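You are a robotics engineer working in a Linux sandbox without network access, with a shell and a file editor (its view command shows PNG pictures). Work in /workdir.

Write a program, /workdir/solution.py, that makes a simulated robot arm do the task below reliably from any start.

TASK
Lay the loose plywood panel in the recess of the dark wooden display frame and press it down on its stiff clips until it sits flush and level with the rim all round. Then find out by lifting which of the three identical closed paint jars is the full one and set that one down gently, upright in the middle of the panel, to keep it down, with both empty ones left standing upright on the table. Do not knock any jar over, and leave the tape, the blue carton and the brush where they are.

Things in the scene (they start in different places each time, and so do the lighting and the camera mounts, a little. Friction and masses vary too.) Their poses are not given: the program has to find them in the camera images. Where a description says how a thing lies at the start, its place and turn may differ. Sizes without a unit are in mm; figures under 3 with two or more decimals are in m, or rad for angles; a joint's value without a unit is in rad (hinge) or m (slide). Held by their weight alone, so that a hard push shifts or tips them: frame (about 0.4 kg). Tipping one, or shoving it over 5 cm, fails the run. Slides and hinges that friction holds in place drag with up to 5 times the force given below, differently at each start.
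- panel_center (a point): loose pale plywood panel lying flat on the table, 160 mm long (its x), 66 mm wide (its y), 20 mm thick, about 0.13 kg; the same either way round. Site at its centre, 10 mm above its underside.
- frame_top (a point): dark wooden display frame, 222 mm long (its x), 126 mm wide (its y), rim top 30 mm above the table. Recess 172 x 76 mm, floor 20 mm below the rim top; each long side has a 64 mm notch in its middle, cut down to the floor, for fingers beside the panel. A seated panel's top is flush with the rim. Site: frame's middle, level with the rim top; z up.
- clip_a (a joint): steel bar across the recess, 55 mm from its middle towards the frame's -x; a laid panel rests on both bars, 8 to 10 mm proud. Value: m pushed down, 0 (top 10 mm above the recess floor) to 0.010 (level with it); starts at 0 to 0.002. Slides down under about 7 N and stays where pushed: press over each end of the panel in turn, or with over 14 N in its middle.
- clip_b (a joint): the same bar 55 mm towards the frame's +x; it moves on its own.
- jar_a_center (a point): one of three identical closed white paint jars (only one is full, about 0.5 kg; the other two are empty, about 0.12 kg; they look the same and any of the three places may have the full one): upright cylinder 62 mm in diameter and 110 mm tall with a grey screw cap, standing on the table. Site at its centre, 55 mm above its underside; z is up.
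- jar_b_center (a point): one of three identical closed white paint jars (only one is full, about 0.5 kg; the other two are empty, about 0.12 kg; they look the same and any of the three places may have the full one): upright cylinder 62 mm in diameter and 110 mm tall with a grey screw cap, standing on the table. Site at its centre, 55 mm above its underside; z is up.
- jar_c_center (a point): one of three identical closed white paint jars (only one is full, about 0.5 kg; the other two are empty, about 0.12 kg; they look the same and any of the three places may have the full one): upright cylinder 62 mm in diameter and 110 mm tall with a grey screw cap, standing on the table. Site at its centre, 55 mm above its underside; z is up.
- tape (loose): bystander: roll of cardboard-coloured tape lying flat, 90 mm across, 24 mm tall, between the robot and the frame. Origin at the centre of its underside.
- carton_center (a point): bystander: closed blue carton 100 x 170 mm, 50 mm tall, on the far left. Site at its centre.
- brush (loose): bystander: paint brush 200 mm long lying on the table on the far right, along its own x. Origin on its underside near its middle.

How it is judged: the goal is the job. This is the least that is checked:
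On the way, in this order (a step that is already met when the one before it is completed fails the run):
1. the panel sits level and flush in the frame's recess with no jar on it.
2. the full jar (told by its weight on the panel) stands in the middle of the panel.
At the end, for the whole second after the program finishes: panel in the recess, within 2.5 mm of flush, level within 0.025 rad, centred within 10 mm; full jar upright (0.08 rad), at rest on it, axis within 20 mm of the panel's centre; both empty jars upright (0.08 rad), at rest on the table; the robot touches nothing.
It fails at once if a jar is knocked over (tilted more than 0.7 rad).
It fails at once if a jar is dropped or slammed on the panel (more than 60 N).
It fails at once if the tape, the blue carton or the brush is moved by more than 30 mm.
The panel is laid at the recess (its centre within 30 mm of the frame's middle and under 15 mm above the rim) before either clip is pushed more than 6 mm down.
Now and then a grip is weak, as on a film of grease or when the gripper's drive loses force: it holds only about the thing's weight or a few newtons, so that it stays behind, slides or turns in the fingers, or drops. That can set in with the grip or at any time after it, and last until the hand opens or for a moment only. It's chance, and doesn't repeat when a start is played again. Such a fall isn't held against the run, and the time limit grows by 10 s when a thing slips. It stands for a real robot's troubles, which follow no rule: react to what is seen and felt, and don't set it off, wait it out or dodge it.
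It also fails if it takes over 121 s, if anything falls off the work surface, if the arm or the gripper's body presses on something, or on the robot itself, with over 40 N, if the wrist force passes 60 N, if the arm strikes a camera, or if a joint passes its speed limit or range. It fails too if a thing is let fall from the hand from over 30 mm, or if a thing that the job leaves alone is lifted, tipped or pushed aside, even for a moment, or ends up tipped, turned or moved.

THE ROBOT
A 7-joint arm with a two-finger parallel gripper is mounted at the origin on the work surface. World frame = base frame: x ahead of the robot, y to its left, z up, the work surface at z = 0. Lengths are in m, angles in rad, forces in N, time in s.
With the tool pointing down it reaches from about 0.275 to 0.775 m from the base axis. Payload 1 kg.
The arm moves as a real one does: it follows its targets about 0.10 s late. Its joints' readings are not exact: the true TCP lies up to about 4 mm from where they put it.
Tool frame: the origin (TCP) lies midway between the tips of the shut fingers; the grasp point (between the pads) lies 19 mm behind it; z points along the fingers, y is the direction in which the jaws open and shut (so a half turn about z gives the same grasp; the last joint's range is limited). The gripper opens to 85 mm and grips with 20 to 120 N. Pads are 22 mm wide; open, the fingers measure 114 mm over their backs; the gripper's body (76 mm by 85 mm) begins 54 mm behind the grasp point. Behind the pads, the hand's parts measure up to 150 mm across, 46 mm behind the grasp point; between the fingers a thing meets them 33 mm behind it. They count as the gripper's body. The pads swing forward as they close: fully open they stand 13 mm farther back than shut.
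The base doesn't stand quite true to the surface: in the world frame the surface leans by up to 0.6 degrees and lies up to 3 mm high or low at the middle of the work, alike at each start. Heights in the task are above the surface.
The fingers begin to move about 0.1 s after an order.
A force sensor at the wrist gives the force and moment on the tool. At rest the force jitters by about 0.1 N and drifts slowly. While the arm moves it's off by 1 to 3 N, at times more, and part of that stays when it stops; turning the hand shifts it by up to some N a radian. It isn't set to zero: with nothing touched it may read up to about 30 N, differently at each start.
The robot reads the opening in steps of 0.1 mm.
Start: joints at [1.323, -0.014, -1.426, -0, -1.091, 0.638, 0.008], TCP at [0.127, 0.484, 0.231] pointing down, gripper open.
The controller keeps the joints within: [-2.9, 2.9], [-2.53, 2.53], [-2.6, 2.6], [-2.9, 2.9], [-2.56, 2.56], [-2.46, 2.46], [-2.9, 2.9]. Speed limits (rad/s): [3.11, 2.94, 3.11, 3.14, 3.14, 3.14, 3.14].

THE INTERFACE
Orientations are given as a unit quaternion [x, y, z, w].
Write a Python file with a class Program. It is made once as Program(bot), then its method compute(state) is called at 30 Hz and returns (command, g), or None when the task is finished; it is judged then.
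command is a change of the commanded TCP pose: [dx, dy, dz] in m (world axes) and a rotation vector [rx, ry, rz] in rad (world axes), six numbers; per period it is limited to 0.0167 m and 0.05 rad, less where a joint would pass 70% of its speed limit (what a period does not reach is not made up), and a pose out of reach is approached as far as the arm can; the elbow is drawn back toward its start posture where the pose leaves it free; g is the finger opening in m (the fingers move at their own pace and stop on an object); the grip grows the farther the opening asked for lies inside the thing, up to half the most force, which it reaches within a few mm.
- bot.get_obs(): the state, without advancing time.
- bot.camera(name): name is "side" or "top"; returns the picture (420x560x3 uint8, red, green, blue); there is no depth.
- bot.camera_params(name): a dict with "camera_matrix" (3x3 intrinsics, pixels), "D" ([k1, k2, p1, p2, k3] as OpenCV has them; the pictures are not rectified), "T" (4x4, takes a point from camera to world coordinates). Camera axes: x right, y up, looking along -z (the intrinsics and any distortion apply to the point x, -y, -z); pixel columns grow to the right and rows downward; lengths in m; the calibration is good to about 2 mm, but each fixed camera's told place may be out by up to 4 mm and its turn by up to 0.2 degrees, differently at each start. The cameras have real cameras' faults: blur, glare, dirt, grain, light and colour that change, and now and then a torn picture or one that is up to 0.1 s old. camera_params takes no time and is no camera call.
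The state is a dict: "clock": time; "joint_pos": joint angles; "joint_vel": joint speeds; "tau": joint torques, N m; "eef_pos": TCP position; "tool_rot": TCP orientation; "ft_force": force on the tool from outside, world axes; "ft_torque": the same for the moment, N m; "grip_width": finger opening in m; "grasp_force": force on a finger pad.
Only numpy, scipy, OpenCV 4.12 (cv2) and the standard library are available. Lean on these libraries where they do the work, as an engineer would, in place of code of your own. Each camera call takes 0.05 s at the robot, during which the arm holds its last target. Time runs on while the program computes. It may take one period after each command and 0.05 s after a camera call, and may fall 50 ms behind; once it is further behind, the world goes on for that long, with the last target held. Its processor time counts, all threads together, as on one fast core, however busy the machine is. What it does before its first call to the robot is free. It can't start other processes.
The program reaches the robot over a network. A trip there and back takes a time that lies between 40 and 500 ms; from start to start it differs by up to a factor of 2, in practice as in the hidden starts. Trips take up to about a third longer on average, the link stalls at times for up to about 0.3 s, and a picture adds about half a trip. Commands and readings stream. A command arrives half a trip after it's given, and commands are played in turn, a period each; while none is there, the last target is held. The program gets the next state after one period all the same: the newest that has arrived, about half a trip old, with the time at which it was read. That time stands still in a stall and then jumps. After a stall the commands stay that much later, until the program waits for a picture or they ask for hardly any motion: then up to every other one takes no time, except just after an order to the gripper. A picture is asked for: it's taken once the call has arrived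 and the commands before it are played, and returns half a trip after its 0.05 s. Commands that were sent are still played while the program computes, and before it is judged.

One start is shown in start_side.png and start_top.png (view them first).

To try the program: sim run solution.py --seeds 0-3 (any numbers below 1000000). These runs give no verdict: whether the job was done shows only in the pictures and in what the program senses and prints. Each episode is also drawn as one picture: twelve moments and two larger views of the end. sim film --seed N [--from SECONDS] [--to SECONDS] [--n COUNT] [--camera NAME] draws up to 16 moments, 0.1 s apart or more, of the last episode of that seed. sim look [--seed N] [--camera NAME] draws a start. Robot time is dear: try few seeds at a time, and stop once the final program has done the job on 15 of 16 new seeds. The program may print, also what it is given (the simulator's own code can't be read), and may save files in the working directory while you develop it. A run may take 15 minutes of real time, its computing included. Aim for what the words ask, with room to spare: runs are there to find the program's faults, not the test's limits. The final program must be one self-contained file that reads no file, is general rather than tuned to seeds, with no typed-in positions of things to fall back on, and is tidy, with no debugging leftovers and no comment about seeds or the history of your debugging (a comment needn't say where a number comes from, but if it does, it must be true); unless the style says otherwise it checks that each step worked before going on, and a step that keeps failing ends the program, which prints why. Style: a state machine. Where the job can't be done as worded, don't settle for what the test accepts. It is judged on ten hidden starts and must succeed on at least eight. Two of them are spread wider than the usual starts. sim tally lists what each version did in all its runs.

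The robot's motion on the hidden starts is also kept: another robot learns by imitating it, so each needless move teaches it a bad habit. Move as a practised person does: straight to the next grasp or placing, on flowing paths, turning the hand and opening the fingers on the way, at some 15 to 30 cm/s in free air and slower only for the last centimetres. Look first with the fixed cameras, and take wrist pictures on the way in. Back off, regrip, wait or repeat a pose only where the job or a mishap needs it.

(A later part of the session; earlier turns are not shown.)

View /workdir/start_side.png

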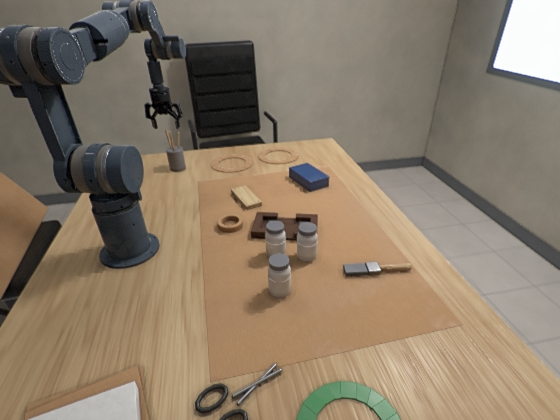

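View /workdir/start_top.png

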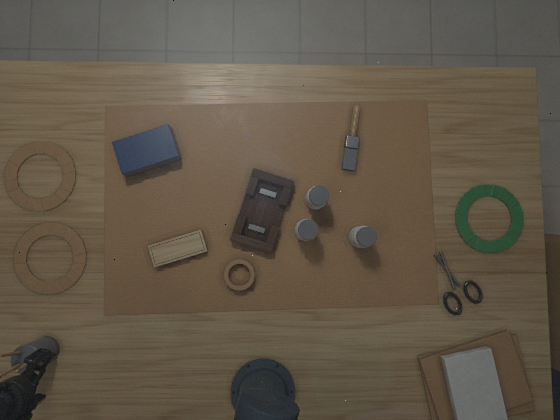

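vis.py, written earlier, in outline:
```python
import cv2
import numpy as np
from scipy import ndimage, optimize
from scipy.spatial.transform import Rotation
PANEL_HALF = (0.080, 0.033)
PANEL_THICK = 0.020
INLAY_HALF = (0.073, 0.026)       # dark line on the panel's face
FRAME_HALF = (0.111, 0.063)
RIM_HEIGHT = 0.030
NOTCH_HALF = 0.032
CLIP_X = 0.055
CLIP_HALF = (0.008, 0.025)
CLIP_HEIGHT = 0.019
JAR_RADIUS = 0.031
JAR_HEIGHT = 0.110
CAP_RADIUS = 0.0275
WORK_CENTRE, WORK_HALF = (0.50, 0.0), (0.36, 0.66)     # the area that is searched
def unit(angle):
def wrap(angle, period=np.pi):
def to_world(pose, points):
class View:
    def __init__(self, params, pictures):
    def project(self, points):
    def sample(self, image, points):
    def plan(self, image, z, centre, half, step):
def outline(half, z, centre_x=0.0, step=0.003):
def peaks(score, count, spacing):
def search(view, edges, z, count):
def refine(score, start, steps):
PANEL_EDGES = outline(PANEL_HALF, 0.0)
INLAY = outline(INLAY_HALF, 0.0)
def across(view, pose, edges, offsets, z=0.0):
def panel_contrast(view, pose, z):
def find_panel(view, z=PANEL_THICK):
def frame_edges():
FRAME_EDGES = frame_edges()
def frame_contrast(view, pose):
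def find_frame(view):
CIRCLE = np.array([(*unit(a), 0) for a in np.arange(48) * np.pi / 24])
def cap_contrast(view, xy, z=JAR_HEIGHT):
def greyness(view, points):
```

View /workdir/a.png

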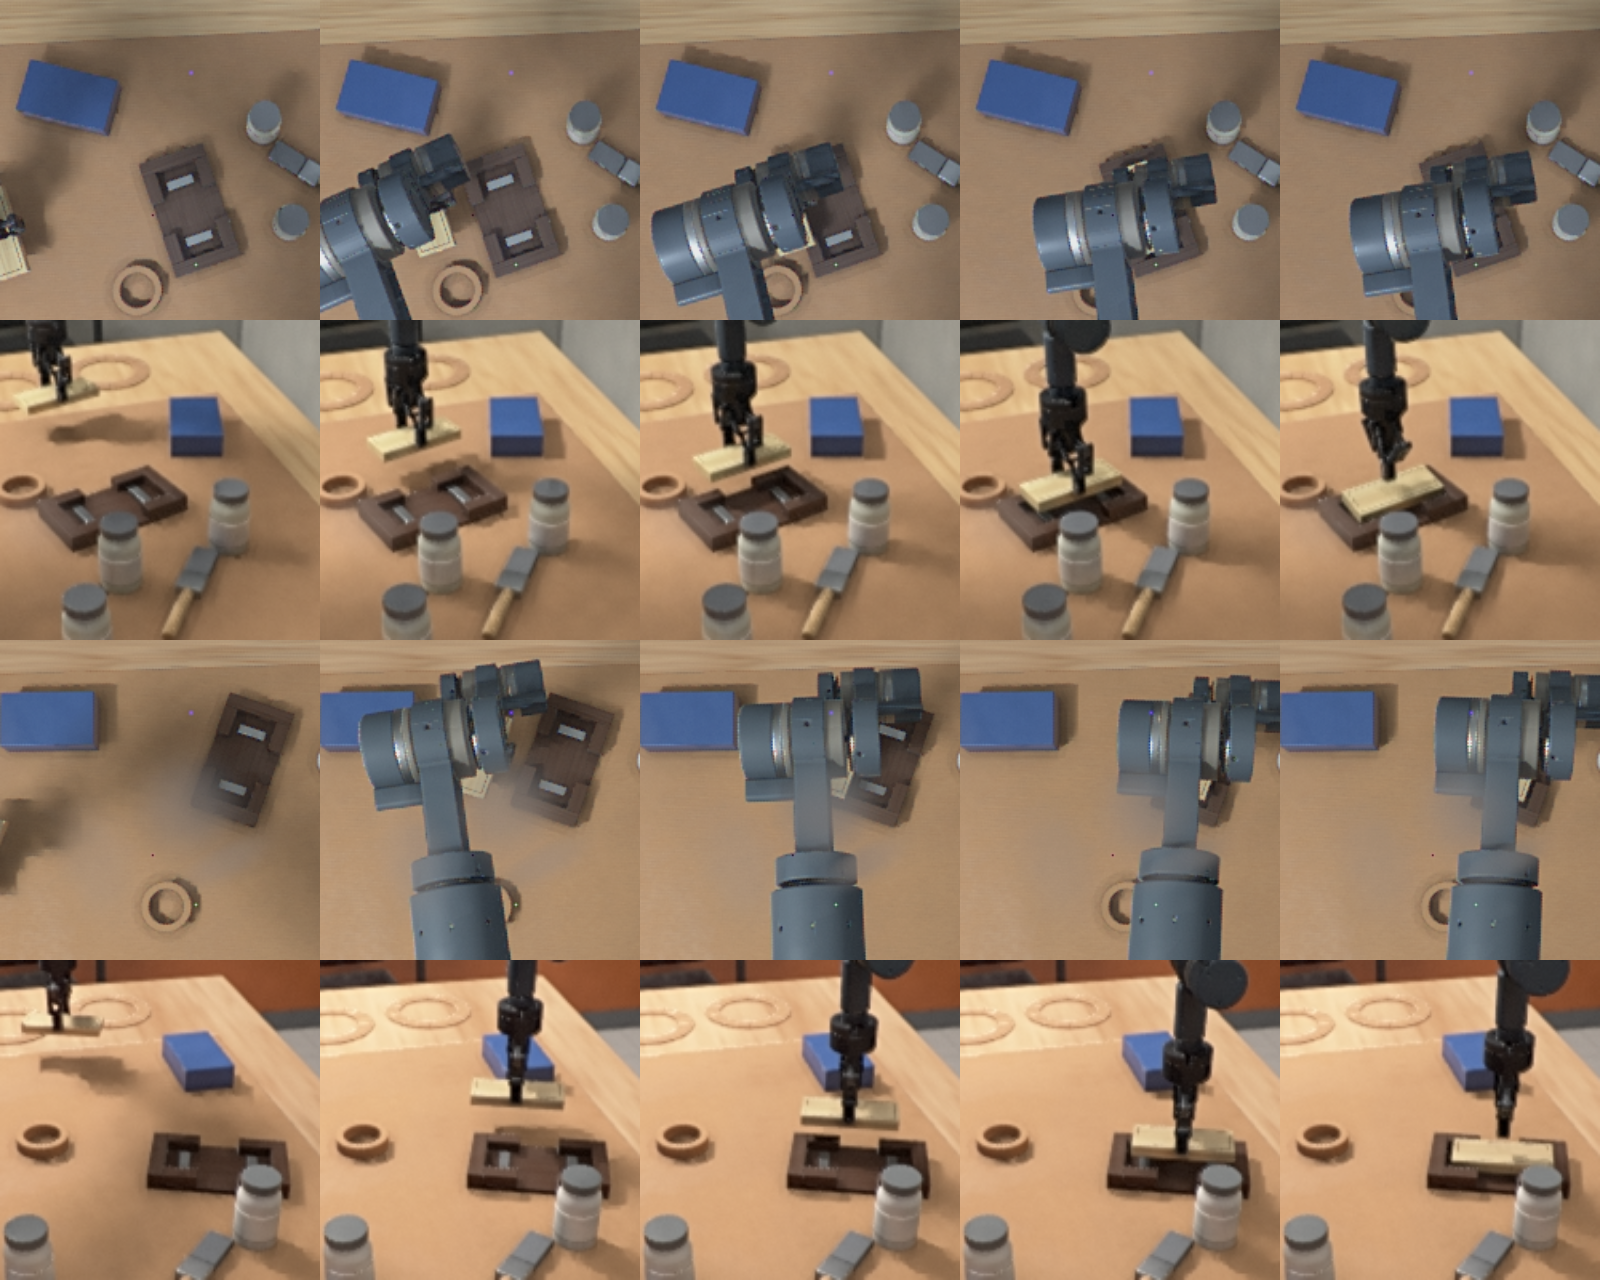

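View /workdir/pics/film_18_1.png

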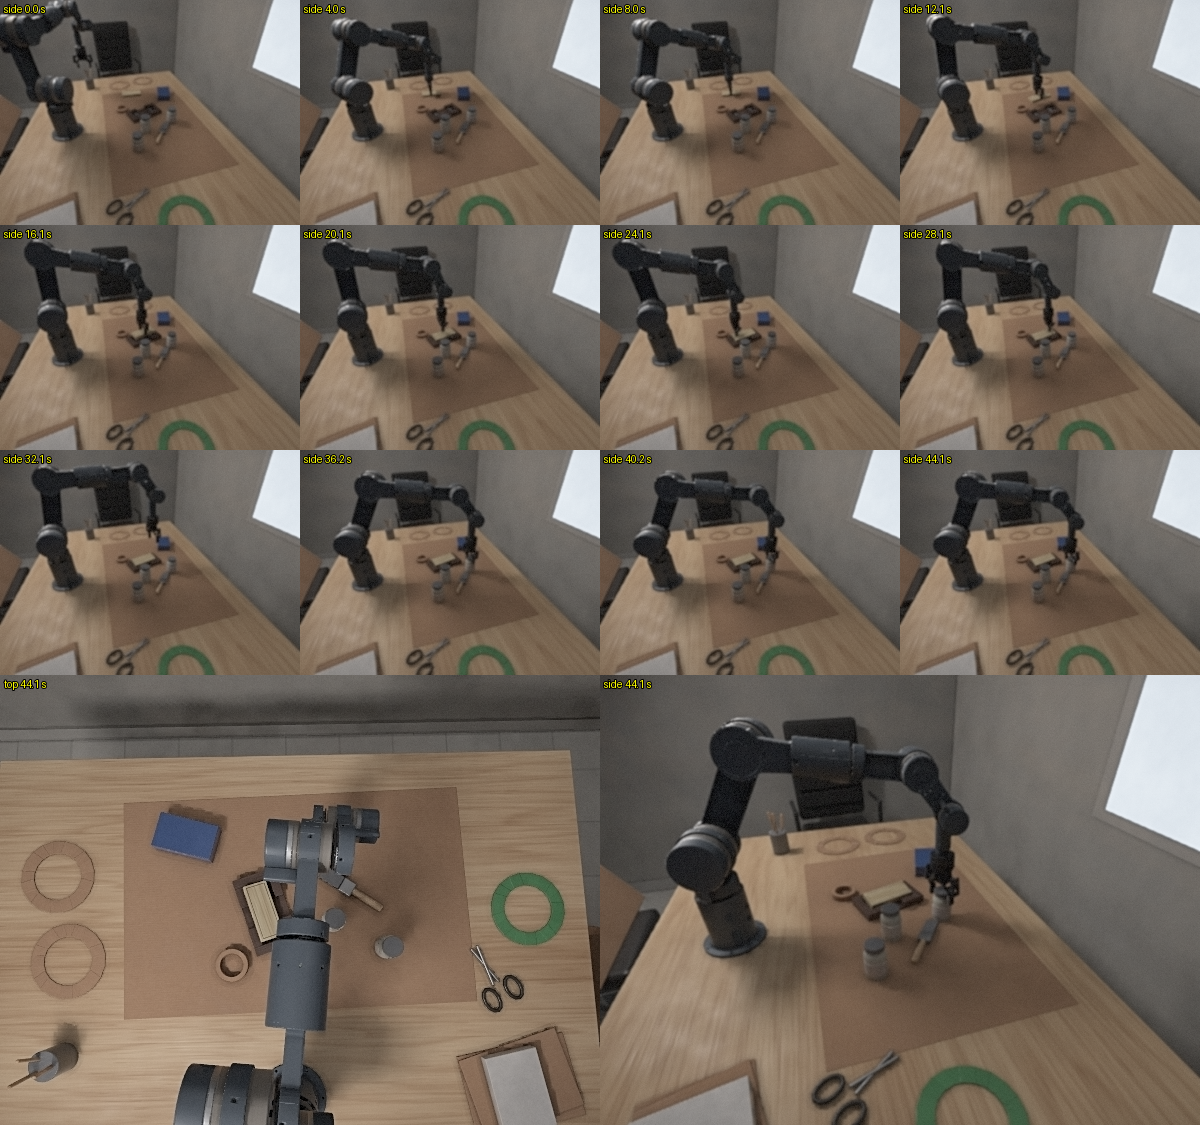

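```bash
cd /workdir; cat > a2.py <<'E'
import pickle,glob
from vis import *
np.set_printoptions(precision=2,suppress=True,linewidth=170)
rows=[]
for f in sorted(glob.glob('log/e1*')):
    L,P,par=pickle.load(open(f,'rb'))
    zg=[l[4]['eef_pos'][2] for l in L if l[0]=='grip'][-1]
    print(f,zg)
    row=[]
    for tag,pos,yaw,t,s,st in P[:4]:
      for n,im in(('top',t),('side',s)):
        v=View(par[n],[im]);e=st['eef_pos'];z=e[2]-zg+.02
        g=[(panel_contrast(v,(e[0]+a,e[1]+b,yaw),z),a,b) for a in np.arange(-12,13,2)*1e-3 for b in np.arange(-12,13,2)*1e-3]
        _,a,b=max(g)
        p,q=refine(lambda p:panel_contrast(v,p,z),np.array([e[0]+a,e[1]+b,yaw]),(.002,.002,.02))
        print(n,e,(p[:2]-e[:2])*1e3,round(p[2]-yaw,3),round(q,2))
    for tag,pos,yaw,t,s,st in P[-1:]:
        v=View(par['top'],[t]);print(find_panel(v,.04)[0]*1e3,find_frame(v)[0]*1e3)
    print(find_frame(View(par['top'],[P[0][3]]))[0]*1e3)
    v=View(par['side'],[P[0][4]]);f0=find_frame(View(par['top'],[P[0][3]]))[0];print('side frame',refine(lambda p:frame_contrast(v,p),f0,(.003,.003,.03))[0]*1e3)
    for i,(tag,pos,yaw,g,st) in enumerate(L):
        if (tag=='lay' and i%6==0) or ('4794' in f and i%7==0 and tag in('grip','touch','press1','press-1','jgrip','jlift')): print(tag,round(st['clock'],2),pos[2:]*1e3,(st['eef_pos']-pos)*1e3,st['ft_force'],st['ft_torque'],round(st['grip_width']*1e3,1),round(st['grasp_force'],1))
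E
python3 a2.py
```

```text
log/e1_4602.pkl 0.0039042880567480218
top [0.46 0.39 0.07] [-1.3   6.18] -0.005 0.28
side [0.46 0.39 0.07] [ -7.68 -12.32] 0.009 -0.01
top [0.5  0.21 0.06] [0.89 9.59] 0.021 0.16
side [0.5  0.21 0.06] [ 4.24 -4.33] 0.007 0.05
top [0.5  0.14 0.06] [0.09 5.35] -0.026 0.22
side [0.5  0.14 0.06] [ 4.7  -3.53] 0.006 0.06
top [0.5  0.07 0.05] [-1.29 10.84] -0.035 0.04
side [0.5  0.07 0.05] [ 6.08 -4.23] -0.002 0.11
[501.41  73.6  314.96] [523.77  -2.7  -25.49]
[499.54  66.79 313.91]
side frame [502.3   53.37 291.41]
lay 15.22 [45.] [0.25 0.24 0.76] [-0.72 -6.26 -4.03] [-0.03  0.06 -0.1 ] 64.3 66.1
lay 15.43 [45.] [0.33 0.25 0.77] [-0.56 -6.49 -3.97] [-0.03  0.06 -0.1 ] 64.3 66.1
lay 15.62 [45.] [0.16 0.23 0.46] [-0.72 -6.39 -4.38] [-0.03  0.07 -0.1 ] 64.3 66.1
lay 15.82 [45.] [0.24 0.29 0.39] [-0.74 -6.14 -4.32] [-0.03  0.06 -0.1 ] 64.3 66.1
lay 16.02 [42.] [0.41 0.53 3.42] [-0.88 -6.28 -4.04] [-0.03  0.06 -0.1 ] 64.3 66.1
lay 16.23 [39.] [0.78 0.58 6.54] [-1.11 -6.2  -3.96] [-0.03  0.06 -0.11] 64.3 66.1
lay 16.43 [36.] [0.31 0.52 8.08] [-0.64 -6.57 -4.24] [-0.03  0.07 -0.11] 64.3 66.1
lay 16.62 [33.] [0.9  0.6  8.47] [-0.62 -6.42 -3.91] [-0.03  0.07 -0.11] 64.3 66.1
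lay 16.82 [30.] [0.11 0.5  6.57] [-0.81 -6.32 -4.44] [-0.03  0.07 -0.11] 64.3 66.1
lay 17.02 [27.5] [0.08 0.5  5.71] [-1.22 -6.66 -0.07] [ 0.1   0.11 -0.1 ] 64.3 66.7
lay 17.22 [27.5] [0.13 0.48 5.38] [-9.51 -9.1  31.83] [ 0.58  1.89 -0.05] 64.3 70.1
lay 17.43 [27.5] [0.89 0.61 5.26] [-10.6   -8.21  41.01] [ 1.04  2.19 -0.08] 64.3 71.2
lay 17.62 [27.5] [0.99 0.64 5.27] [-10.69  -8.    40.82] [ 1.03  2.18 -0.09] 64.3 71.1
log/e1_4794.pkl 0.0038140685391367043
top [0.48 0.42 0.07] [4.89 1.21] 0.001 0.28
side [0.48 0.42 0.07] [3.96 6.59] 0.187 0.02
top [0.67 0.1  0.06] [6.82 3.66] 0.003 0.02
side [0.67 0.1  0.06] [ 1.02 -1.56] 0.006 0.11
top [0.67 0.03 0.06] [5.11 1.91] 0.002 0.03
side [0.67 0.03 0.06] [ 1.98 -0.99] 0.0 0.07
top [ 0.67 -0.04  0.04] [5.42 2.86] 0.015 0.03
side [ 0.67 -0.04  0.04] [2.7  0.18] -0.013 0.18
[ 673.91  -40.09 2802.5 ] [ 692.53  -53.67 2802.83]
[ 668.19  -43.05 2801.06]
side frame [ 662.64  -50.79 2809.14]
grip 4.82 [3.] [0.33 0.49 1.01] [  4.21   1.65 -10.95] [ 0.04 -0.04  0.01] 85.0 0.0
grip 5.05 [3.] [0.5  0.67 1.01] [  3.95   1.53 -10.78] [ 0.04 -0.03  0.01] 85.0 0.0
grip 5.28 [3.] [0.34 0.53 0.31] [  3.8    1.23 -10.41] [-0.03  0.1   0.01] 67.0 0.3
grip 5.52 [3.] [0.75 0.85 0.83] [ 2.39 -0.12 15.09] [-0.4   0.55 -0.01] 64.3 69.1
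grip 5.75 [3.] [0.76 0.84 0.83] [ 2.82  0.15 14.88] [-0.36  0.5  -0.01] 64.3 69.1
grip 5.98 [3.] [0.74 0.83 0.81] [ 3.18  0.76 15.14] [-0.26  0.39  0.  ] 64.3 69.1
touch 6.22 [3.] [0.75 0.84 0.83] [ 3.59  1.08 13.19] [-0.21  0.36 -0.  ] 64.3 68.9
touch 6.45 [3.] [0.74 0.85 0.83] [ 3.73  1.3  14.41] [-0.2   0.36  0.  ] 64.3 69.0
touch 6.68 [3.] [0.75 0.84 0.84] [ 4.29  1.32 12.01] [-0.17  0.34 -0.  ] 64.3 68.7
touch 6.92 [2.33] [0.74 0.84 1.51] [ 4.    1.41 13.05] [-0.16  0.34 -0.  ] 64.3 68.9
touch 7.15 [1.17] [0.73 0.85 2.67] [ 3.94  1.43 10.64] [-0.18  0.37 -0.  ] 64.3 68.6
touch 7.38 [0.] [0.74 0.85 3.84] [ 3.06  0.17 12.45] [-0.39  0.61 -0.01] 64.3 68.7
touch 7.62 [-0.67] [0.76 0.85 4.47] [ 1.36 -0.75 21.09] [-0.63  0.89 -0.  ] 64.3 69.7
touch 7.85 [-0.67] [0.78 0.85 4.44] [-0.94 -2.98 27.6 ] [-1.   1.3 -0. ] 64.3 70.6
touch 8.08 [-0.67] [0.77 0.86 4.44] [-0.55 -2.78 26.92] [-0.96  1.25 -0.01] 64.3 70.5
touch 8.32 [-0.67] [0.77 0.86 4.43] [-0.46 -2.38 26.71] [-0.92  1.19 -0.  ] 64.3 70.5
lay 16.54 [45.] [-0.42  0.4  -0.04] [  5.35   3.14 -12.46] [ 0.03 -0.11 -0.02] 64.3 66.2
lay 16.74 [45.] [-0.41  0.4  -0.04] [  5.51   3.11 -12.41] [ 0.03 -0.12 -0.02] 64.3 66.2
lay 16.94 [45.] [-0.43  0.4  -0.05] [  5.16   3.28 -12.45] [ 0.04 -0.12 -0.03] 64.3 66.2
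lay 17.14 [45.] [-0.42  0.4  -0.04] [  5.54   3.47 -12.42] [ 0.04 -0.12 -0.03] 64.3 66.2
lay 17.34 [43.5] [-0.43  0.4   1.44] [  5.58   3.34 -12.4 ] [ 0.04 -0.12 -0.02] 64.3 66.2
lay 17.54 [40.5] [-0.42  0.41  4.45] [  5.57   3.24 -12.07] [ 0.04 -0.12 -0.02] 64.3 66.2
lay 17.74 [37.5] [0.54 0.33 6.32] [  5.07   3.16 -12.43] [ 0.04 -0.11 -0.02] 64.3 66.2
lay 17.94 [34.5] [1.57 0.27 7.26] [  5.34   3.46 -12.22] [ 0.03 -0.11 -0.02] 64.3 66.2
lay 18.14 [31.5] [2.2  0.25 7.91] [  5.02   3.05 -12.03] [ 0.04 -0.12 -0.03] 64.3 66.2
lay 18.34 [28.5] [0.53 0.34 6.24] [  5.43   3.03 -12.22] [ 0.03 -0.11 -0.03] 64.3 66.2
lay 18.53 [25.5] [0.3  0.37 6.11] [  5.36   3.16 -12.06] [ 0.04 -0.12 -0.03] 64.3 66.2
lay 18.74 [22.5] [0.18 0.36 5.88] [  5.39   3.06 -11.98] [ 0.03 -0.12 -0.02] 64.3 66.2
lay 18.94 [19.5] [0.13 0.38 5.82] [  5.73   3.15 -12.22] [ 0.03 -0.12 -0.02] 64.3 66.2
lay 19.14 [16.5] [0.12 0.38 5.82] [  5.18   2.94 -12.41] [ 0.03 -0.11 -0.02] 64.3 66.2
lay 19.34 [14.5] [0.23 0.36 5.41] [2.28 2.9  1.26] [0.2  0.45 0.02] 64.3 67.8
lay 19.53 [14.5] [1.13 0.31 4.79] [0.56 3.7  6.47] [ 0.38  0.6  -0.01] 64.3 68.3
lay 19.74 [14.5] [1.12 0.32 3.9 ] [0.06 4.2  6.74] [ 0.45  0.68 -0.01] 64.3 68.4
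lay 19.94 [14.5] [1.13 0.34 3.89] [0.11 4.46 6.69] [ 0.45  0.7  -0.03] 64.3 68.4
press-1 23.12 [48.] [13.51 -5.37 -1.05] [  4.66   4.12 -10.84] [ 0.04 -0.11 -0.03] 0.0 0.0
press-1 23.35 [48.] [-3.18  0.82 -2.98] [  6.14   3.57 -10.37] [ 0.03 -0.17 -0.02] 0.0 0.0
press-1 23.58 [48.] [-2.36  0.79 -2.81] [  5.75   3.49 -11.22] [ 0.03 -0.13 -0.02] 0.0 0.0
press-1 23.82 [47.83] [-0.52  0.71 -0.19] [  5.75   3.16 -11.  ] [ 0.03 -0.12 -0.02] 0.0 0.0
press-1 24.05 [46.67] [-0.11  0.71  1.72] [  5.5    3.38 -11.15] [ 0.03 -0.12 -0.02] 0.0 0.0
press-1 24.28 [45.5] [0.18 0.7  2.91] [  5.66   3.5  -10.96] [ 0.03 -0.12 -0.03] 0.0 0.0
press-1 24.52 [44.33] [0.54 0.69 4.08] [  5.3    3.12 -10.79] [ 0.03 -0.12 -0.02] 0.0 0.0
press-1 24.75 [43.17] [1.46 0.65 5.34] [  5.1    3.1  -11.01] [ 0.03 -0.11 -0.02] 0.0 0.0
press-1 24.98 [42.] [2.32 0.63 5.91] [  5.31   3.1  -10.64] [ 0.03 -0.12 -0.02] 0.0 0.0
press-1 25.22 [40.83] [0.37 0.7  2.9 ] [  5.72   2.93 -10.55] [ 0.03 -0.11 -0.02] 0.0 0.0
press-1 25.45 [39.67] [0.23 0.7  2.52] [  5.5    3.27 -10.8 ] [ 0.04 -0.12 -0.02] 0.0 0.0
press-1 25.68 [38.5] [0.13 0.38 2.39] [  5.17   3.43 -10.92] [ 0.03 -0.12 -0.02] 0.0 0.0
press-1 25.91 [37.33] [0.11 0.33 2.4 ] [  5.38   3.3  -10.55] [ 0.03 -0.12 -0.03] 0.0 0.0
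press-1 26.15 [36.17] [0.1  0.34 2.34] [  5.55   2.97 -10.78] [ 0.03 -0.11 -0.03] 0.0 0.0
press-1 26.38 [35.] [0.1  0.34 2.35] [  5.22   2.84 -10.91] [ 0.03 -0.12 -0.02] 0.0 0.0
press-1 26.62 [33.83] [0.1  0.34 2.33] [  5.29   3.31 -10.76] [ 0.03 -0.12 -0.02] 0.0 0.0
press-1 26.85 [32.67] [0.09 0.13 2.35] [  4.92   3.29 -10.74] [ 0.03 -0.13 -0.03] 0.0 0.0
press-1 26.92 [31.5] [0.09 0.11 3.23] [ 4.73  3.62 -6.82] [ 0.12  0.03 -0.02] 0.0 2.0
press-1 27.32 [30.33] [0.16 0.11 4.36] [ 3.16  3.93 -2.73] [ 0.16  0.32 -0.02] 0.0 4.0
press-1 27.55 [29.17] [-0.14  0.14  3.53] [ 2.18  5.76 -1.87] [ 0.48  0.44 -0.02] 0.0 4.6
press-1 27.78 [28.] [-0.15  0.13  3.5 ] [ 2.11  5.05 -1.71] [ 0.29  0.45 -0.02] 0.0 4.5
press-1 28.02 [26.83] [-0.19  0.13  3.52] [ 1.99  5.08 -1.87] [ 0.32  0.49 -0.02] -0.0 4.6
press-1 28.25 [25.67] [-0.21  0.13  4.23] [-0.16  5.11  5.43] [ 0.38  0.84 -0.02] 0.0 8.3
press-1 28.48 [24.5] [-0.18  0.13  5.29] [-2.78  5.58 13.78] [ 0.43  1.3  -0.02] 0.0 12.4
press-1 28.72 [23.33] [0.2  0.11 6.35] [-3.64  4.76 20.67] [ 0.23  1.44 -0.03] 0.0 15.9
press-1 28.95 [22.5] [0.23 0.1  7.1 ] [-6.13  5.16 28.43] [ 0.28  1.9  -0.04] 0.0 19.9
press-1 29.18 [22.5] [0.32 0.09 6.92] [-8.24  4.59 34.65] [ 0.18  2.21 -0.04] 0.0 23.0
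press-1 29.42 [22.5] [0.34 0.1  6.87] [-7.92  4.44 35.49] [ 0.15  2.25 -0.05] 0.0 23.4
press-1 29.65 [22.5] [0.33 0.09 6.88] [-7.99  4.48 35.12] [ 0.16  2.25 -0.05] 0.0 23.4
press1 31.05 [48.] [-38.94  14.16   8.58] [  5.75   3.57 -11.41] [ 0.03 -0.14 -0.02] 0.0 0.0
press1 31.28 [48.] [-1.78  0.82  4.3 ] [  5.89   4.26 -11.5 ] [ 0.02 -0.17 -0.03] 0.0 0.0
press1 31.52 [48.] [ 1.42 -0.2   3.53] [  5.36   3.19 -10.76] [ 0.04 -0.12 -0.02] 0.0 0.0
press1 31.75 [47.5] [ 0.87 -0.15  2.99] [  5.28   3.73 -10.77] [ 0.04 -0.11 -0.02] 0.0 0.0
press1 31.98 [46.33] [ 0.52 -0.13  3.54] [  5.34   3.2  -10.69] [ 0.04 -0.12 -0.02] 0.0 0.0
press1 32.22 [45.17] [ 0.23 -0.1   3.47] [  5.68   3.24 -10.77] [ 0.04 -0.12 -0.02] 0.0 0.0
press1 32.45 [44.] [-0.46 -0.04  2.44] [  5.55   3.28 -10.88] [ 0.04 -0.13 -0.02] 0.0 0.0
press1 32.68 [42.83] [-0.68 -0.02  2.44] [  5.41   3.17 -10.53] [ 0.04 -0.12 -0.02] 0.0 0.0
press1 32.92 [41.67] [-0.18 -0.07  2.39] [  5.5    3.16 -10.8 ] [ 0.03 -0.12 -0.02] 0.0 0.0
press1 33.15 [40.5] [-0.02 -0.08  2.38] [  5.83   3.42 -10.57] [ 0.04 -0.13 -0.03] 0.0 0.0
press1 33.38 [39.33] [ 0.04 -0.09  2.39] [  5.44   3.38 -10.82] [ 0.03 -0.13 -0.02] 0.0 0.0
press1 33.62 [38.17] [ 0.05 -0.08  2.39] [  5.65   3.38 -10.9 ] [ 0.03 -0.13 -0.02] 0.0 0.0
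press1 33.85 [37.] [ 0.06 -0.09  2.38] [  5.65   2.99 -10.65] [ 0.04 -0.12 -0.02] 0.0 0.0
press1 34.08 [35.83] [ 0.05 -0.1   2.37] [  5.81   3.2  -10.45] [ 0.04 -0.12 -0.02] 0.0 0.0
press1 34.32 [34.67] [ 0.06 -0.08  2.39] [  5.53   3.1  -11.17] [ 0.03 -0.13 -0.03] 0.0 0.0
press1 34.55 [33.5] [ 0.05 -0.05  2.38] [  5.37   3.25 -10.53] [ 0.03 -0.13 -0.02] 0.0 0.0
press1 34.78 [32.33] [0.14 0.17 2.63] [ 4.89  3.61 -7.37] [ 0.1   0.01 -0.03] 0.0 1.7
press1 35.01 [31.17] [0.78 0.06 3.33] [ 4.95  1.36 -3.99] [-0.33 -0.01 -0.04] 0.0 3.5
press1 35.25 [30.] [0.94 0.05 4.38] [3.12 0.97 0.22] [-0.4   0.29 -0.04] 0.0 5.2
press1 35.48 [28.83] [0.91 0.07 4.15] [ 3.29  1.08 -0.39] [-0.39  0.27 -0.03] 0.0 5.2
press1 35.72 [27.67] [0.9  0.06 4.16] [ 3.28  1.19 -0.53] [-0.37  0.27 -0.03] 0.0 5.2
press1 35.95 [26.5] [0.9  0.07 4.15] [ 3.35  1.45 -0.15] [-0.36  0.27 -0.04] 0.0 5.2
press1 36.18 [25.33] [0.97 0.05 4.19] [ 3.31  0.56 -0.03] [-0.46  0.28 -0.03] 0.0 5.4
press1 36.42 [24.17] [1.15 0.04 4.37] [3.32 1.07 0.5 ] [-0.45  0.27 -0.02] 0.0 5.7
press1 36.65 [23.] [1.21 0.03 4.91] [2.28 1.68 5.34] [-0.25  0.54 -0.03] 0.0 8.1
press1 36.88 [21.83] [1.23 0.05 6.  ] [ 0.19  1.83 11.24] [-0.26  0.94 -0.03] 0.0 11.0
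press1 37.12 [20.67] [1.26 0.03 7.13] [-2.04  1.75 17.46] [-0.27  1.38 -0.03] 0.0 14.1
press1 37.35 [19.5] [1.26 0.02 8.24] [-4.74  1.93 24.22] [-0.24  1.82 -0.04] 0.0 17.5
press1 37.58 [19.] [1.28 0.02 8.68] [-6.78  2.13 30.86] [-0.19  2.25 -0.06] 0.0 20.7
press1 37.82 [19.] [1.27 0.03 8.62] [-8.53  2.29 35.92] [-0.13  2.6  -0.04] 0.0 23.3
press1 38.05 [19.] [1.26 0.02 8.61] [-8.7   2.11 35.96] [-0.14  2.59 -0.05] 0.0 23.3
jgrip 42.64 [66.] [0.2  0.23 0.6 ] [  5.42   3.   -10.95] [ 0.04 -0.13 -0.01] 84.9 0.0
jgrip 42.88 [66.] [0.18 0.26 0.57] [  5.65   3.02 -10.49] [ 0.03 -0.12 -0.03] 84.9 0.0
jgrip 43.11 [66.] [0.64 0.21 1.16] [2.08 4.99 8.12] [ 0.29  0.57 -0.01] 58.5 61.8
jgrip 43.34 [66.] [0.44 0.28 0.19] [ 5.19  3.12 -7.13] [ 0.02 -0.11 -0.02] 58.3 71.3
jgrip 43.58 [66.] [0.4  0.31 0.09] [  6.07   3.   -14.04] [-0.   -0.22 -0.02] 58.8 55.3
jgrip 43.81 [66.] [0.38 0.3  0.08] [  5.81   2.84 -14.12] [ 0.01 -0.2  -0.03] 58.8 54.8
jgrip 44.03 [66.] [0.21 0.35 0.07] [  6.6    2.61 -11.02] [-0.02 -0.35 -0.02] 58.8 54.8
jlift 44.27 [77.41] [  0.09   0.39 -11.36] [ 7.48  2.86 -8.81] [-0.06 -0.49 -0.02] 58.8 54.8
jlift 44.51 [81.] [ -1.78   0.98 -14.55] [  6.36   3.72 -14.72] [ 0.01 -0.2  -0.03] 58.9 52.6
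jlift 44.73 [81.] [ 0.74  0.19 -0.67] [  5.54   2.94 -13.55] [ 0.04 -0.11 -0.02] 53.4 49.4
jlift 44.98 [81.] [ 0.32  0.33 -0.23] [  5.84   2.84 -12.84] [-0.03 -0.19 -0.03] 53.2 54.9
jlift 45.21 [81.] [0.38 0.29 0.86] [  5.22   2.82 -14.14] [ 0.02 -0.09 -0.02] 53.2 54.9
jlift 45.44 [81.] [0.47 0.28 1.35] [  5.08   3.09 -14.35] [ 0.05 -0.07 -0.02] 53.2 54.8
jlift 45.67 [81.] [0.29 0.34 1.37] [  5.62   2.8  -11.06] [ 0.04 -0.21 -0.03] 53.2 55.0
jlift 45.91 [81.] [0.18 0.37 1.37] [  6.6    2.36 -10.09] [ 0.01 -0.3  -0.04] 53.2 55.1
jlift 46.14 [81.] [0.26 0.35 1.35] [ 5.78  2.8  -9.31] [ 0.   -0.24 -0.03] 53.2 55.2
```

```bash
cd /workdir; cat > a3.py <<'E'
import pickle,glob,cv2,numpy as np
np.set_printoptions(precision=2,suppress=True,linewidth=170)
r=[]
for f,(x,y) in(('log/e1_4794.pkl',(345,235)),('log/e1_4602.pkl',(328,215))):
    L,P,par=pickle.load(open(f,'rb'))
    r.append(np.hstack([cv2.resize(p[4][y-50:y+50,x-50:x+50,::-1],None,fx=6,fy=6,interpolation=cv2.INTER_CUBIC) for p in P[-2:]]))
    if '4794' in f:
      for i,(tag,pos,yaw,g,st) in enumerate(L):
        if tag[0]=='j' and i%3==0: print(tag,round(st['clock'],2),pos[2:]*1e3,st['eef_pos'][2:]*1e3,st['ft_force'],st['ft_torque'],round(st['grip_width']*1e3,1),round(st['grasp_force'],1))
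cv2.imwrite('a.png',np.vstack(r))
E
python3 a3.py; sim tally
```

View /workdir/a.png

```text
jgrip 41.8 [66.] [68.65] [  5.31   3.   -10.65] [ 0.04 -0.13 -0.02] 84.9 0.0
jgrip 42.67 [66.] [66.59] [  5.54   3.4  -10.73] [ 0.03 -0.13 -0.03] 84.9 0.0
jgrip 42.77 [66.] [66.57] [  5.63   3.29 -10.65] [ 0.03 -0.12 -0.03] 84.9 0.0
jgrip 42.88 [66.] [66.57] [  5.65   3.02 -10.49] [ 0.03 -0.12 -0.03] 84.9 0.0
jgrip 42.98 [66.] [66.56] [  5.47   3.15 -10.64] [ 0.03 -0.12 -0.02] 76.1 0.0
jgrip 43.08 [66.] [66.52] [ 5.05  1.05 -9.04] [-0.39  0.01 -0.03] 62.3 1.0
jgrip 43.17 [66.] [67.01] [-2.1   5.57 28.74] [ 0.45  1.36 -0.01] 58.6 61.2
jgrip 43.27 [66.] [66.32] [ 7.15  1.83 -7.1 ] [-0.13 -0.46 -0.  ] 58.3 69.6
jgrip 43.38 [66.] [66.2] [ 5.35  3.09 -7.17] [ 0.04 -0.11 -0.02] 58.3 71.3
jgrip 43.47 [66.] [66.19] [ 5.61  3.46 -7.29] [ 0.04 -0.11 -0.02] 58.3 71.3
jgrip 43.58 [66.] [66.09] [  6.07   3.   -14.04] [-0.   -0.22 -0.02] 58.8 55.3
jgrip 43.67 [66.] [66.09] [  6.05   3.13 -14.06] [ 0.01 -0.21 -0.03] 58.8 54.9
jgrip 43.77 [66.] [66.09] [  6.18   3.09 -14.23] [ 0.02 -0.2  -0.02] 58.8 54.8
jgrip 43.88 [66.] [66.08] [  6.27   2.8  -13.27] [ 0.01 -0.23 -0.02] 58.8 54.7
jgrip 43.98 [66.] [66.07] [  6.4    2.85 -11.74] [-0.01 -0.32 -0.02] 58.8 54.8
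jlift 44.08 [66.61] [66.06] [  6.91   2.93 -10.64] [-0.02 -0.37 -0.03] 58.8 54.8
jlift 44.17 [71.55] [66.05] [ 7.45  3.18 -9.41] [-0.04 -0.44 -0.02] 58.8 54.8
jlift 44.27 [77.41] [66.05] [ 7.48  2.86 -8.81] [-0.06 -0.49 -0.02] 58.8 54.8
jlift 44.38 [81.] [66.05] [ 7.97  2.49 -7.58] [-0.08 -0.57 -0.02] 58.8 54.7
jlift 44.48 [81.] [66.12] [  6.12   3.7  -14.66] [ 0.01 -0.23 -0.02] 58.9 53.8
jlift 44.58 [81.] [68.21] [  5.61   3.68 -14.62] [ 0.06 -0.15 -0.02] 58.8 43.7
jlift 44.67 [81.] [76.51] [5.3  1.96 7.18] [ 0.4  -0.05 -0.03] 54.4 26.8
jlift 44.77 [81.] [80.75] [  4.99   3.12 -14.26] [ 0.05 -0.11 -0.02] 53.2 53.7
jlift 44.88 [81.] [80.75] [  5.49   2.73 -12.33] [-0.   -0.16 -0.03] 53.2 54.8
jlift 44.98 [81.] [80.77] [  5.84   2.84 -12.84] [-0.03 -0.19 -0.03] 53.2 54.9
jlift 45.08 [81.] [81.13] [  5.49   2.87 -14.08] [ 0.02 -0.12 -0.01] 53.2 54.8
jlift 45.17 [81.] [81.69] [  5.07   2.74 -14.11] [ 0.01 -0.09 -0.02] 53.2 54.9
jlift 45.27 [81.] [82.09] [  5.1    2.94 -14.35] [ 0.02 -0.07 -0.02] 53.2 54.9
jlift 45.38 [81.] [82.3] [  5.16   3.18 -14.76] [ 0.06 -0.08 -0.02] 53.2 54.8
jlift 45.48 [81.] [82.38] [  4.79   3.04 -14.29] [ 0.03 -0.06 -0.02] 53.2 54.8
jlift 45.58 [81.] [82.36] [  5.25   2.8  -12.05] [ 0.06 -0.13 -0.02] 53.2 54.9
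jlift 45.67 [81.] [82.37] [  5.62   2.8  -11.06] [ 0.04 -0.21 -0.03] 53.2 55.0
jlift 45.77 [81.] [82.37] [  6.18   2.57 -10.79] [ 0.02 -0.25 -0.03] 53.2 55.0
jlift 45.88 [81.] [82.36] [  6.1    2.73 -10.13] [ 0.02 -0.29 -0.03] 53.2 55.1
jlift 45.98 [81.] [82.37] [ 6.43  2.79 -9.9 ] [ 0.01 -0.32 -0.03] 53.2 55.1
jlift 46.08 [81.] [82.35] [  6.24   2.69 -10.07] [ 0.02 -0.28 -0.04] 53.2 55.1
jlift 46.17 [81.] [82.35] [ 6.03  2.58 -9.42] [-0.   -0.24 -0.04] 53.2 55.2
jdown 47.04 [81.] [82.34] [ 5.5   2.62 -8.78] [-0.   -0.15 -0.03] 53.2 55.2
jdown 47.13 [81.] [82.34] [ 5.55  2.63 -8.96] [ 0.   -0.15 -0.03] 53.2 55.2
jdown 47.24 [81.] [82.33] [ 5.45  2.69 -8.99] [-0.01 -0.15 -0.02] 53.2 55.2
jdown 47.34 [81.] [82.35] [ 5.43  2.46 -8.91] [-0.01 -0.15 -0.03] 53.2 55.2
jdown 47.44 [81.] [82.33] [ 5.57  2.57 -8.86] [-0.01 -0.14 -0.01] 53.2 55.2
jdown 47.54 [81.] [82.34] [ 5.36  2.55 -8.77] [-0.01 -0.14 -0.02] 53.2 55.2
jdown 47.64 [81.] [82.33] [ 5.78  2.65 -8.94] [-0.01 -0.14 -0.01] 53.2 55.2
jdown 47.74 [81.] [82.35] [ 5.35  2.5  -8.66] [-0.01 -0.14 -0.01] 53.2 55.2
jdown 47.84 [79.5] [82.35] [ 5.48  2.72 -8.82] [-0.02 -0.14 -0.02] 53.2 55.2
jdown 47.94 [78.] [82.35] [ 5.34  2.54 -8.72] [-0.01 -0.14 -0.02] 53.2 55.2
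jdown 48.04 [76.5] [82.34] [ 5.12  2.47 -8.75] [-0.   -0.12 -0.02] 53.2 55.2
jdown 48.14 [76.] [82.19] [ 4.37  1.74 -5.58] [-0.23  0.05 -0.02] 53.2 55.7
jdown 48.24 [76.] [81.63] [ 5.2   1.23 -5.22] [-0.26 -0.09 -0.02] 53.2 56.4
jdown 48.34 [76.] [80.96] [ 5.98  1.34 -5.31] [-0.3  -0.16 -0.02] 53.2 57.4
jdown 48.44 [76.] [80.39] [ 5.51  1.45 -5.13] [-0.3  -0.12 -0.02] 53.2 58.2
jdown 48.54 [76.] [80.27] [ 5.41  1.27 -5.19] [-0.32 -0.12 -0.02] 53.2 58.3
jdown 48.64 [76.] [80.26] [ 5.54  1.31 -5.35] [-0.32 -0.12 -0.02] 53.2 58.3
jdown 48.74 [76.] [80.28] [ 5.55  1.26 -5.34] [-0.32 -0.12 -0.02] 53.2 58.3
jdown 48.84 [76.] [80.28] [ 5.62  1.37 -4.86] [-0.32 -0.12 -0.02] 53.2 58.3
jopen 48.94 [76.] [80.28] [ 5.45  1.13 -5.85] [-0.31 -0.12 -0.02] 53.2 56.3
jopen 49.04 [76.] [80.25] [ 4.54  1.3  -5.41] [-0.25  0.11 -0.01] 53.3 54.8
jopen 49.13 [76.] [80.18] [ 3.58  2.28 -4.9 ] [-0.12  0.22 -0.02] 53.3 54.8
jopen 49.24 [76.] [79.47] [ 5.3   2.54 -8.78] [-0.15 -0.03 -0.02] 53.9 29.3
jopen 49.34 [76.] [77.86] [  5.38   3.54 -10.22] [ 0.02 -0.13 -0.02] 67.5 0.0
jopen 49.43 [76.] [76.78] [  5.32   3.04 -10.59] [ 0.03 -0.13 -0.02] 79.9 0.0
jopen 49.54 [76.] [76.33] [  5.49   3.25 -10.67] [ 0.03 -0.13 -0.02] 84.9 0.0
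jopen 49.64 [76.] [76.22] [  5.36   3.26 -10.95] [ 0.03 -0.12 -0.03] 84.9 0.0
jopen 49.74 [76.] [76.17] [  5.67   3.32 -10.95] [ 0.03 -0.12 -0.02] 84.9 0.0
jopen 49.84 [76.] [76.12] [  5.53   3.26 -10.89] [ 0.03 -0.13 -0.03] 84.9 0.0
jopen 49.94 [76.] [76.11] [  5.55   3.28 -10.86] [ 0.03 -0.12 -0.03] 84.9 0.0
jopen 50.04 [76.] [76.09] [  5.52   3.15 -10.71] [ 0.04 -0.12 -0.03] 84.9 0.0
version 1, probe.py: 1 runs, on seeds 0; peak wrist force 0 N, highest fall 0 mm, largest shift of a thing to be left alone 0 mm
version 2, probe.py: 15 runs, on seeds 1-15; peak wrist force 0 N, highest fall 0 mm, largest shift of a thing to be left alone 0 mm
version 3, exp.py: 2 runs, on seeds 0-1; peak wrist force 50 N, highest fall 1 mm, largest shift of a thing to be left alone 0 mm
The program as it stands hasn't run.
```

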